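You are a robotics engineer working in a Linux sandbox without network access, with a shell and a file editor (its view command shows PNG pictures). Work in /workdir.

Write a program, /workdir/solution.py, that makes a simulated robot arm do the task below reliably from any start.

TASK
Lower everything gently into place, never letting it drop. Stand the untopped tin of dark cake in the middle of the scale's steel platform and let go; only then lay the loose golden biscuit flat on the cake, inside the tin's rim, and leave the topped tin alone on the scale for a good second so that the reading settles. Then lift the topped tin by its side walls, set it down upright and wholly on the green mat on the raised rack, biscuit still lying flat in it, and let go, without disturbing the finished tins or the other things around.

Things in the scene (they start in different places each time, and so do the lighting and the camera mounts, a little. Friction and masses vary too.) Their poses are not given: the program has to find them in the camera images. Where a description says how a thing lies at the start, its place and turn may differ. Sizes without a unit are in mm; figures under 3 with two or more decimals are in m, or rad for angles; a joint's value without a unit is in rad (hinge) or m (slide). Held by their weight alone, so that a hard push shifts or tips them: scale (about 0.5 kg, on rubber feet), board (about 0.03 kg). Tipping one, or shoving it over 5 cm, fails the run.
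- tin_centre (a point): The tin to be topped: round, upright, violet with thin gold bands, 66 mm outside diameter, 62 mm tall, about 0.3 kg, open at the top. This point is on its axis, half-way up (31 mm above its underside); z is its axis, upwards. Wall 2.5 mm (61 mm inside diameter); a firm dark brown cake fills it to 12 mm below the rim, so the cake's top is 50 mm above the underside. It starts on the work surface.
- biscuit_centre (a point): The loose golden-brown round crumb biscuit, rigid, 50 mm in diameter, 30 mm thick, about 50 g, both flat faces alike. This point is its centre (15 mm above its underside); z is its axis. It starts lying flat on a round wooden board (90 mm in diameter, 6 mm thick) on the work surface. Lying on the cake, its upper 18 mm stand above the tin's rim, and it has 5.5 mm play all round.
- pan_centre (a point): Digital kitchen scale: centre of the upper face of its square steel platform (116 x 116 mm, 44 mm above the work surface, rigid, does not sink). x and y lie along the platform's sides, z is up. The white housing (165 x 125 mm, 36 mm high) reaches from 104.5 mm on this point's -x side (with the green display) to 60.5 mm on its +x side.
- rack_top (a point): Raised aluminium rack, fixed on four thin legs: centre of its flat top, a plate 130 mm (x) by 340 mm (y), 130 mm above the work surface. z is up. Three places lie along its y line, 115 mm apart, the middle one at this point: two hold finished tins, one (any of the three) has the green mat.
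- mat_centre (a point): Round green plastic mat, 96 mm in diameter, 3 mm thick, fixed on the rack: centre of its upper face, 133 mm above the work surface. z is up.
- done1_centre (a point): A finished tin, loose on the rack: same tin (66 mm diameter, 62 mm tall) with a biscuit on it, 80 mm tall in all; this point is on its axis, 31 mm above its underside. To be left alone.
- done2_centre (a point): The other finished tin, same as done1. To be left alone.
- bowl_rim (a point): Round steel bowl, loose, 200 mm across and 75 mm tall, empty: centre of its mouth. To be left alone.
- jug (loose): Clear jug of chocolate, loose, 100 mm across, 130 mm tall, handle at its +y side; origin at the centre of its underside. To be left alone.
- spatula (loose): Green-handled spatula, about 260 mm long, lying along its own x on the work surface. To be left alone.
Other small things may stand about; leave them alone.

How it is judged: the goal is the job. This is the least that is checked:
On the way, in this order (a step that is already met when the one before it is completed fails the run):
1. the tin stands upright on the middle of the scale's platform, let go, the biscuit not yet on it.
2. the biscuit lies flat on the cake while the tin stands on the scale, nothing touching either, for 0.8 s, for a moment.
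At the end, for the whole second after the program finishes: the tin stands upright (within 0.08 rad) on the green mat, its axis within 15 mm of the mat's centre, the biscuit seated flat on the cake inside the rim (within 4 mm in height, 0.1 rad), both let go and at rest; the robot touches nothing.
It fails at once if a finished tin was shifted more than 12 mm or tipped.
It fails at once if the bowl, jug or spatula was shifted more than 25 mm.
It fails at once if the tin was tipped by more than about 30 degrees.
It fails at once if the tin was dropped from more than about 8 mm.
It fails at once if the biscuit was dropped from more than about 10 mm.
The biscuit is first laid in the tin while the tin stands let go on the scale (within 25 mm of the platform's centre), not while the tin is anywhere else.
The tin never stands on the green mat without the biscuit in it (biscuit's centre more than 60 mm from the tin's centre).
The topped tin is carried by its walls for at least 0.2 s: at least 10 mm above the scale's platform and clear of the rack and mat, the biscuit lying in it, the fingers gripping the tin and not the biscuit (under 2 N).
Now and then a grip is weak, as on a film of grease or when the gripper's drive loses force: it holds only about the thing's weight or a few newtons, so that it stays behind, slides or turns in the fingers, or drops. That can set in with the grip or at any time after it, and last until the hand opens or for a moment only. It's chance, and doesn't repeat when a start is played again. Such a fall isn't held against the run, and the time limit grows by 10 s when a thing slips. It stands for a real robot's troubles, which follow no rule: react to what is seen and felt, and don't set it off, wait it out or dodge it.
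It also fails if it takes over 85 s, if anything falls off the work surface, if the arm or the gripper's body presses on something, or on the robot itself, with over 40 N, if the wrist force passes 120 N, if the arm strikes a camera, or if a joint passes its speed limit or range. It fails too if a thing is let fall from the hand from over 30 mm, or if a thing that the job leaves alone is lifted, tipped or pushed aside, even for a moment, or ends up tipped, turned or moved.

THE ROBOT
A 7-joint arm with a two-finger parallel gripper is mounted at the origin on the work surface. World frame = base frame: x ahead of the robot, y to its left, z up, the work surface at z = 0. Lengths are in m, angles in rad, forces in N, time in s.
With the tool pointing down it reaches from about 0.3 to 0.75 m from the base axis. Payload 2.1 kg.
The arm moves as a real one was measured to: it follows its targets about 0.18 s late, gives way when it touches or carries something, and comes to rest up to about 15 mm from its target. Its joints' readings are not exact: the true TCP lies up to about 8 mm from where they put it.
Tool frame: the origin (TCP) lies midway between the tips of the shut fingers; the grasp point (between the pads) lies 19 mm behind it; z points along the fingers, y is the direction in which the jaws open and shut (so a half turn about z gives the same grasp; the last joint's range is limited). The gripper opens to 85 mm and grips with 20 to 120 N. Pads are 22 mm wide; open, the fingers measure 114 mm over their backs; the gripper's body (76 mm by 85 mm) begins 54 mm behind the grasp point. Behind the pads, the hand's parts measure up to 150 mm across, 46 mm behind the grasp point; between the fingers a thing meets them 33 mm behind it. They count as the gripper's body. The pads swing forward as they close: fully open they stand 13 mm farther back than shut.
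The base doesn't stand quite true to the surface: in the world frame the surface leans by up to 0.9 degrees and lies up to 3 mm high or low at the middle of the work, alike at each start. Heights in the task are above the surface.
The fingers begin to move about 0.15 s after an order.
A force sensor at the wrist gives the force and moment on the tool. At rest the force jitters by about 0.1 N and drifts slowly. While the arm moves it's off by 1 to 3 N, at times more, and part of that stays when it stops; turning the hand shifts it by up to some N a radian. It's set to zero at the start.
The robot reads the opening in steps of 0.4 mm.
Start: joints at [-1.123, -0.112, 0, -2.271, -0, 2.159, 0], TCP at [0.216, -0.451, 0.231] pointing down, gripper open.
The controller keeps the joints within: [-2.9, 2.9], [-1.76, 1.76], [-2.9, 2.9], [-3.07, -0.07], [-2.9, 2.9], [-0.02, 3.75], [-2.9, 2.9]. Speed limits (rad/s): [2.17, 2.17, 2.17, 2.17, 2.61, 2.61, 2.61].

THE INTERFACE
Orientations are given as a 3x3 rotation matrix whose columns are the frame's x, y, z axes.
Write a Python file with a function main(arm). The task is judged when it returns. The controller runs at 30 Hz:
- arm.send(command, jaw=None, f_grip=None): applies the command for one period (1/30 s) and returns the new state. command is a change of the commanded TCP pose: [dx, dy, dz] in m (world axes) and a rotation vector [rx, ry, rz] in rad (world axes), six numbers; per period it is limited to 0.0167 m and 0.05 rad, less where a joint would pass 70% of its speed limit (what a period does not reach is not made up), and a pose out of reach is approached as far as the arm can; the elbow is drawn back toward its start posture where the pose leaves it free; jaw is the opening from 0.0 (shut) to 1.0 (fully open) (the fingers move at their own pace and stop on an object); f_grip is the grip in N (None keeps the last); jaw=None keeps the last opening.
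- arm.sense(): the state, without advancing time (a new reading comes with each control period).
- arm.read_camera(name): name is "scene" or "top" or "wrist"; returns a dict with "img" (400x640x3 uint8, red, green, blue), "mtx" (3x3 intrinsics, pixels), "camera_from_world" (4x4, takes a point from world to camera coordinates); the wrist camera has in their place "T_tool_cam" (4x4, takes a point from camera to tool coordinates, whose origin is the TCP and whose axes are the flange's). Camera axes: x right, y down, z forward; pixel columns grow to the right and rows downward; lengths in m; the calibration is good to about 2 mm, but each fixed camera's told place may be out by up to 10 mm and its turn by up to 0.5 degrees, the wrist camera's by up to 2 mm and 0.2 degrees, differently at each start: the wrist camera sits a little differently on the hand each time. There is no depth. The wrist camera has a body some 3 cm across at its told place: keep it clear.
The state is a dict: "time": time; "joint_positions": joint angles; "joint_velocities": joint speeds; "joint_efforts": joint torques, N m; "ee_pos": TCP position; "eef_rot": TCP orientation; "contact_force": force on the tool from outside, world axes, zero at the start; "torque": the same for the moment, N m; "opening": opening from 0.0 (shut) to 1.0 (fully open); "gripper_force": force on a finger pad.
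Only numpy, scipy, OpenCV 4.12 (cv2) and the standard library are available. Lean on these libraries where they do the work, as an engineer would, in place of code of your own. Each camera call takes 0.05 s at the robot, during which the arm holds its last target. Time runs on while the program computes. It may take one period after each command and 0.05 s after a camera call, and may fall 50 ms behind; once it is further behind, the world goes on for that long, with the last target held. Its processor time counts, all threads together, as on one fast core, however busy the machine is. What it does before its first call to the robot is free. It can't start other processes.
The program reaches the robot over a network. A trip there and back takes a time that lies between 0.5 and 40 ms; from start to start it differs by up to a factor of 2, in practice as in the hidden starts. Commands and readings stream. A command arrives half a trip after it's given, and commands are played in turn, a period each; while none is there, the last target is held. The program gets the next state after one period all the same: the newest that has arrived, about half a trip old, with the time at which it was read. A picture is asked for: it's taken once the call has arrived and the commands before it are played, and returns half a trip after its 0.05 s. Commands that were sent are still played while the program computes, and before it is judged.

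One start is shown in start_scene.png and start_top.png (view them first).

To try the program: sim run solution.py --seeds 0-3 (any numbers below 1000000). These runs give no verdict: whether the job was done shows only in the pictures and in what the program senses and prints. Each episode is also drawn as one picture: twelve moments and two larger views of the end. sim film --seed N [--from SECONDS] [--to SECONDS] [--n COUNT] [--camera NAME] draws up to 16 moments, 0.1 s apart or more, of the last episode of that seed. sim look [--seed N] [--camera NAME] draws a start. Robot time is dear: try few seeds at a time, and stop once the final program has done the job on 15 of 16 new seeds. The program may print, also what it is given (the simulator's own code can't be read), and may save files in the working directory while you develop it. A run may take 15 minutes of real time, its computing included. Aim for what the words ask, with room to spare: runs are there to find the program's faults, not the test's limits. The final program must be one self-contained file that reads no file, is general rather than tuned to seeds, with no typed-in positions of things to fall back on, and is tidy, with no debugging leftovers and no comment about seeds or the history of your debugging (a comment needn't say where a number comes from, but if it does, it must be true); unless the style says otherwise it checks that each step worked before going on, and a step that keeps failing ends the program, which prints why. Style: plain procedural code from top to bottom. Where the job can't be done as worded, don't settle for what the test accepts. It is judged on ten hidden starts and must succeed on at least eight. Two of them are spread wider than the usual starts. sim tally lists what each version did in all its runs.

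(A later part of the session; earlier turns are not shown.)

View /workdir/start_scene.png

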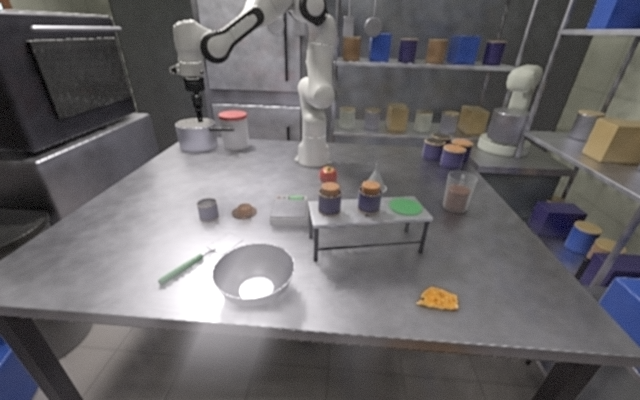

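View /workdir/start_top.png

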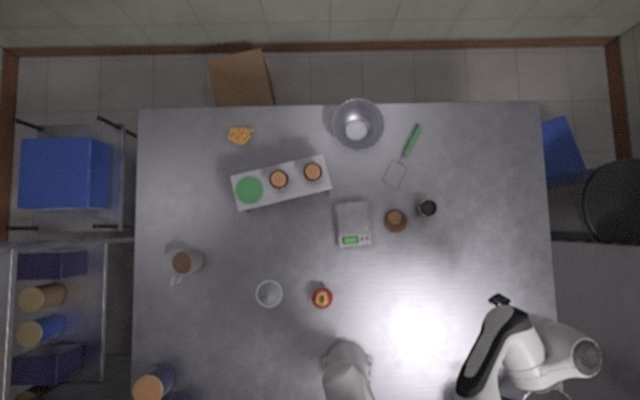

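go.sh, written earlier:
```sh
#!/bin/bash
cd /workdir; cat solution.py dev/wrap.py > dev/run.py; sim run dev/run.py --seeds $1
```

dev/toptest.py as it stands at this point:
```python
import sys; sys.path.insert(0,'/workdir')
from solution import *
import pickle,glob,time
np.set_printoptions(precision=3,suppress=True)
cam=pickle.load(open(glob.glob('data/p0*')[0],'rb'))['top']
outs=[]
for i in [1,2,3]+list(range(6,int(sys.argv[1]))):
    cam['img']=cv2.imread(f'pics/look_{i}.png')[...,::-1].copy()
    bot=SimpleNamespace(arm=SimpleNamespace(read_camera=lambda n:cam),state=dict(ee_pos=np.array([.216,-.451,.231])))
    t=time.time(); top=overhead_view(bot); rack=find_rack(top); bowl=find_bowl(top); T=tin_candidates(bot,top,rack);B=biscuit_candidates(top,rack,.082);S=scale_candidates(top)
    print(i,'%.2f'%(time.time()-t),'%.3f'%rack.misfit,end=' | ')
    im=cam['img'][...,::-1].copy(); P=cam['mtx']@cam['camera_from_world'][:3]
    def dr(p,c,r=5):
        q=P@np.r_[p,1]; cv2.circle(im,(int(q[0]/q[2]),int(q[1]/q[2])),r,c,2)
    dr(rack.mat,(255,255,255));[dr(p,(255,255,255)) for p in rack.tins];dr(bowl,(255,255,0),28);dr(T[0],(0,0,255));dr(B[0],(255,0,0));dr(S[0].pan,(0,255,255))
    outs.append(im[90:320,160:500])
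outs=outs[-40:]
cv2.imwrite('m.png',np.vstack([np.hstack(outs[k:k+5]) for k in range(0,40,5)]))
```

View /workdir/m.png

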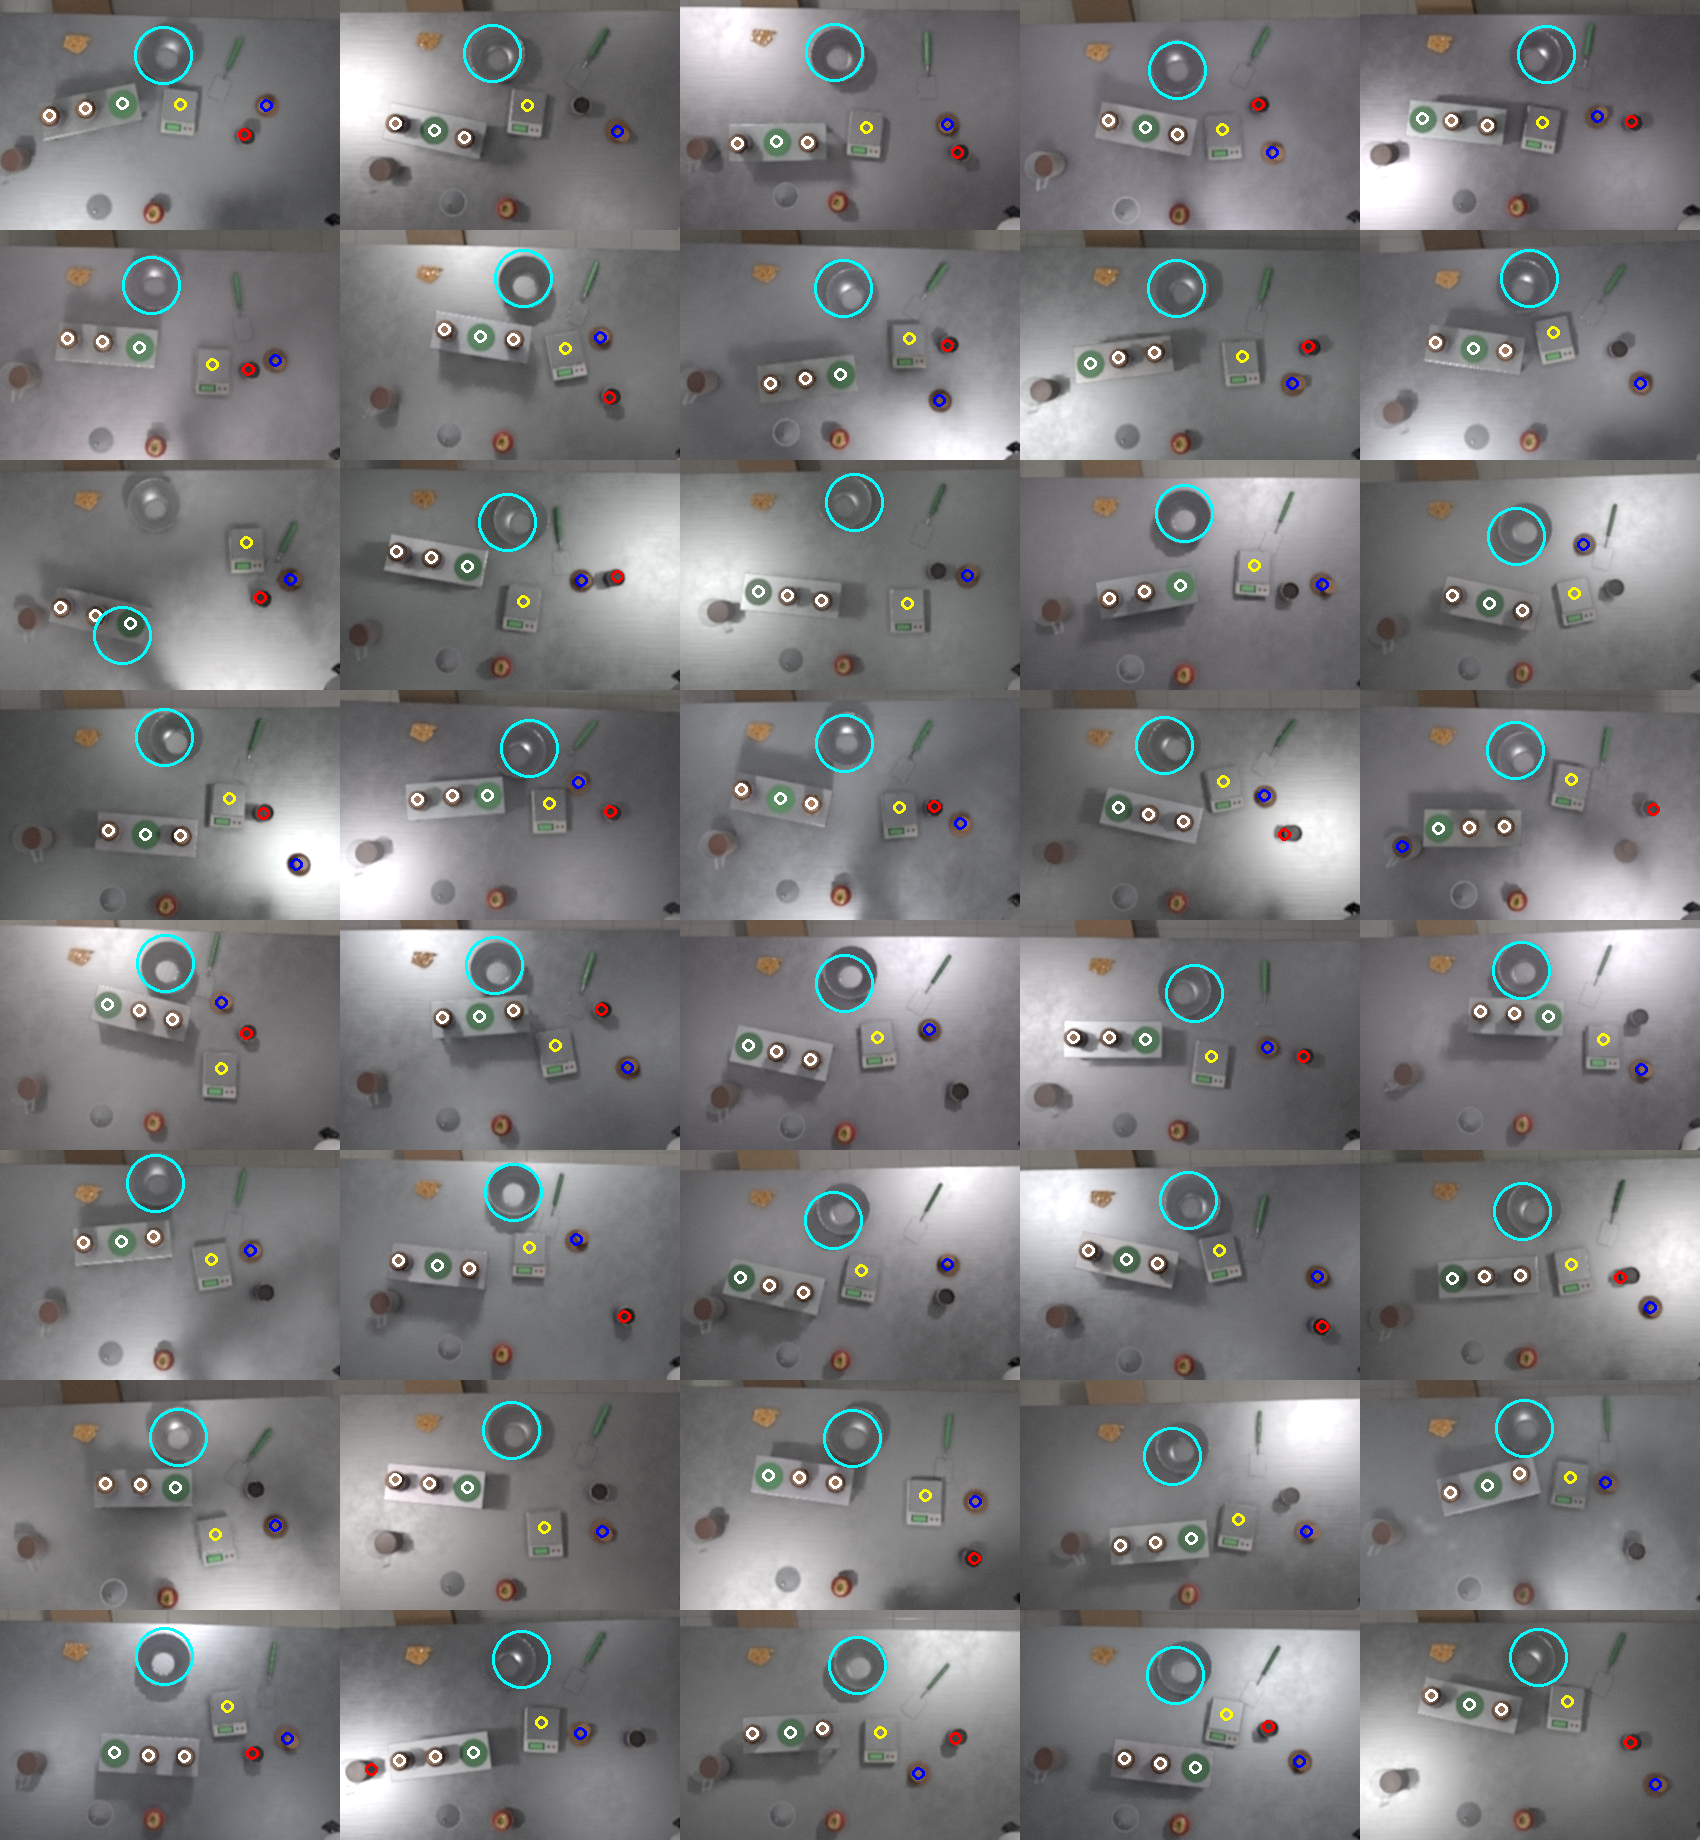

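```bash
cd /workdir; sed -i "s/print(i,'%.2f'%(time.time()-t),'%.3f'%rack.misfit,end=' | ')/print(i,*[p[:2] for p in T[:4]])/" dev/toptest.py; python3 dev/toptest.py 43
```

```bash
cd /workdir; dev/go.sh 1
```

```text
1 [ 0.51  -0.224] [0.272 0.06 ] [0.448 0.548] [ 0.616 -0.06 ]
2 [0.078 0.735] [ 0.61  -0.216] [0.263 0.73 ] [0.199 0.724]
3 [ 0.448 -0.342] [0.099 0.733] [ 0.528 -0.084] [0.428 0.521]
6 [ 0.616 -0.204] [0.078 0.735] [0.246 0.272] [0.407 0.477]
7 [ 0.557 -0.321] [0.434 0.521] [0.633 0.351] [ 0.487 -0.063]
8 [ 0.492 -0.239] [0.249 0.283] [0.272 0.084] [ 0.575 -0.092]
9 [ 0.396 -0.31 ] [ 0.442 -0.142] [ 0.454 -0.207] [0.234 0.245]
10 [ 0.578 -0.307] [ 0.61  -0.098] [ 0.663 -0.163] [0.284 0.113]
11 [ 0.575 -0.383] [0.428 0.509] [ 0.51 -0.21] [ 0.578 -0.21 ]
12 [0.105 0.703] [ 0.569 -0.271] [0.275 0.002] [ 0.589 -0.116]
13 [ 0.501 -0.28 ] [0.087 0.718] [0.36  0.718] [ 0.762 -0.23 ]
14 [ 0.575 -0.342] [0.507 0.066] [0.533 0.272] [0.44  0.075]
15 [0.078 0.735] [ 0.601 -0.266] [0.249 0.733] [0.44  0.462]
16 [0.111 0.735] [ 0.533 -0.315] [0.293 0.733] [0.234 0.733]
17 [0.099 0.735] [ 0.533 -0.251] [0.278 0.73 ] [ 0.754 -0.245]
18 [ 0.548 -0.292] [0.078 0.735] [0.222 0.73 ] [ 0.63  -0.095]
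19 [ 0.557 -0.318] [0.416 0.501] [0.266 0.263] [ 0.545 -0.169]
20 [ 0.575 -0.26 ] [0.09  0.735] [0.149 0.73 ] [0.281 0.263]
21 [ 0.475 -0.295] [ 0.589 -0.019] [ 0.669 -0.004] [0.724 0.084]
22 [ 0.566 -0.401] [ 0.727 -0.107] [ 0.654 -0.037] [ 0.542 -0.13 ]
23 [ 0.586 -0.233] [0.266 0.278] [ 0.713 -0.01 ] [ 0.343 -0.166]
24 [ 0.671 -0.289] [0.078 0.735] [ 0.745 -0.019] [ 0.428 -0.169]
25 [0.09 0.73] [0.316 0.727] [0.175 0.724] [ 0.384 -0.342]
26 [ 0.504 -0.362] [0.475 0.369] [0.478 0.254] [ 0.419 -0.095]
27 [0.099 0.727] [0.258 0.724] [ 0.616 -0.315] [ 0.657 -0.357]
28 [0.078 0.733] [ 0.487 -0.289] [ 0.66  -0.075] [0.783 0.087]
29 [ 0.398 -0.362] [0.078 0.735] [0.522 0.007] [ 0.519 -0.054]
30 [0.093 0.735] [ 0.475 -0.298] [0.225 0.733] [0.437 0.002]
31 [ 0.363 -0.427] [0.081 0.735] [0.516 0.325] [ 0.533 -0.148]
32 [ 0.536 -0.28 ] [0.114 0.727] [0.299 0.724] [0.255 0.721]
33 [0.313 0.724] [ 0.607 -0.26 ] [0.078 0.721] [0.695 0.031]
34 [0.084 0.727] [ 0.598 -0.283] [0.404 0.43 ] [ 0.422 -0.154]
35 [ 0.357 -0.398] [ 0.642 -0.271] [0.299 0.04 ] [0.489 0.504]
36 [0.114 0.7  ] [ 0.548 -0.283] [ 0.466 -0.06 ] [ 0.387 -0.048]
37 [0.078 0.735] [ 0.39  -0.324] [0.252 0.257] [0.222 0.735]
38 [ 0.478 -0.251] [ 0.525 -0.148] [ 0.624 -0.098] [ 0.481 -0.389]
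39 [0.41 0.53] [ 0.533 -0.398] [0.102 0.735] [ 0.627 -0.145]
40 [ 0.533 -0.336] [0.533 0.005] [0.407 0.462] [ 0.434 -0.081]
41 [ 0.575 -0.239] [ 0.636 -0.022] [0.337 0.06 ] [ 0.495 -0.092]
42 [ 0.519 -0.318] [0.387 0.486] [ 0.595 -0.151] [ 0.692 -0.166]
```

```text
seed 1: ran (56.56 s, 0.17 s of it while the program computed)
  peaks (forces smoothed over 0.04 s; joint_speed as a share of its limit): {'wrist_N': 9.79, 'joint_speed': 0.34}
  printed:
    [  3.2 s] scale [ 0.62764956 -0.01039463  0.03959162] yaw 0.5057114349321438
       locate tin [ 513.7 -250.6   61.1] 0.79 1.0
       locate tin [ 512.8 -250.3   60.6] 0.81 0.98
       locate tin [ 512.6 -249.8   60.8] 0.83 0.93
       grip [ 514.9 -251.4   33.9] 64.5 66.95629522204399
       locate tin [ 513.5 -252.7   61. ] 0.71 0.93
       locate tin [ 513.2 -252.5   72.5] 0.71 0.96
       offset [ -1.5   0.7 -27.1]
       locate tin [627.4 -11.9 126.6] 0.71 0.91
       offset [ -1.6   0.7 -27.1]
       touch [631.4  -8.7  82.7] expected 74.5
       locate tin [630.3 -11.1 109.9] 0.73 0.98
    [ 20.5 s] tin placed
       locate biscuit [ 630.2 -330.7   33.1] 0.74 0.89
       locate biscuit [ 629.7 -329.1   31.3] 0.63 0.78
       locate biscuit [ 630.  -328.6   31.1] 0.56 0.68
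       grip [ 629.6 -329.    18.1] 48.2 41.263571977615356
       locate biscuit [ 629.5 -328.8   32.4] 0.51 0.76
       locate biscuit [ 632.4 -330.4   43.8] 0.49 0.78
       offset [  0.1   0.1 -15.2]
       locate biscuit [629.6  -8.6 161.9] 0.66 0.78
       offset [  0.3   0.3 -14.8]
    [ 35.0 s] no touch was felt under the biscuit
       locate tin [630.4 -11.5 110.1] 0.39 0.68
       locate biscuit [633.2 -12.2 125.5] 0.8 0.9
    [ 37.0 s] biscuit placed
       locate mat [616.9 192.7 135.3] 0.81 0.99
       locate tin [630.5 -10.8 110.2] 0.36 0.63
       locate tin [629.7 -10.5 110.2] 0.4 0.64
       grip [631.3  -9.1  83.2] 64.5 67.44948998093605
       locate tin [630.  -10.6 110.9] 0.31 0.62
       locate tin [629.5 -12.4 122.3] 0.29 0.61
       offset [ -1.6   0.7 -27.8]
       locate tin [617.8 190.2 218.4] 0.35 0.63
       offset [ -1.3   0.5 -27.2]
       touch [616.2 194.  175. ] expected 170.1
       locate tin [617.2 192.7 202.4] 0.38 0.68
       locate biscuit [618.3 195.7 217.5] 0.8 0.82
    [ 55.2 s] done
    saved data/r_1799213680166.pk
seed 1 drawn, picture: /workdir/pics/film_4_1.png
1 run
```

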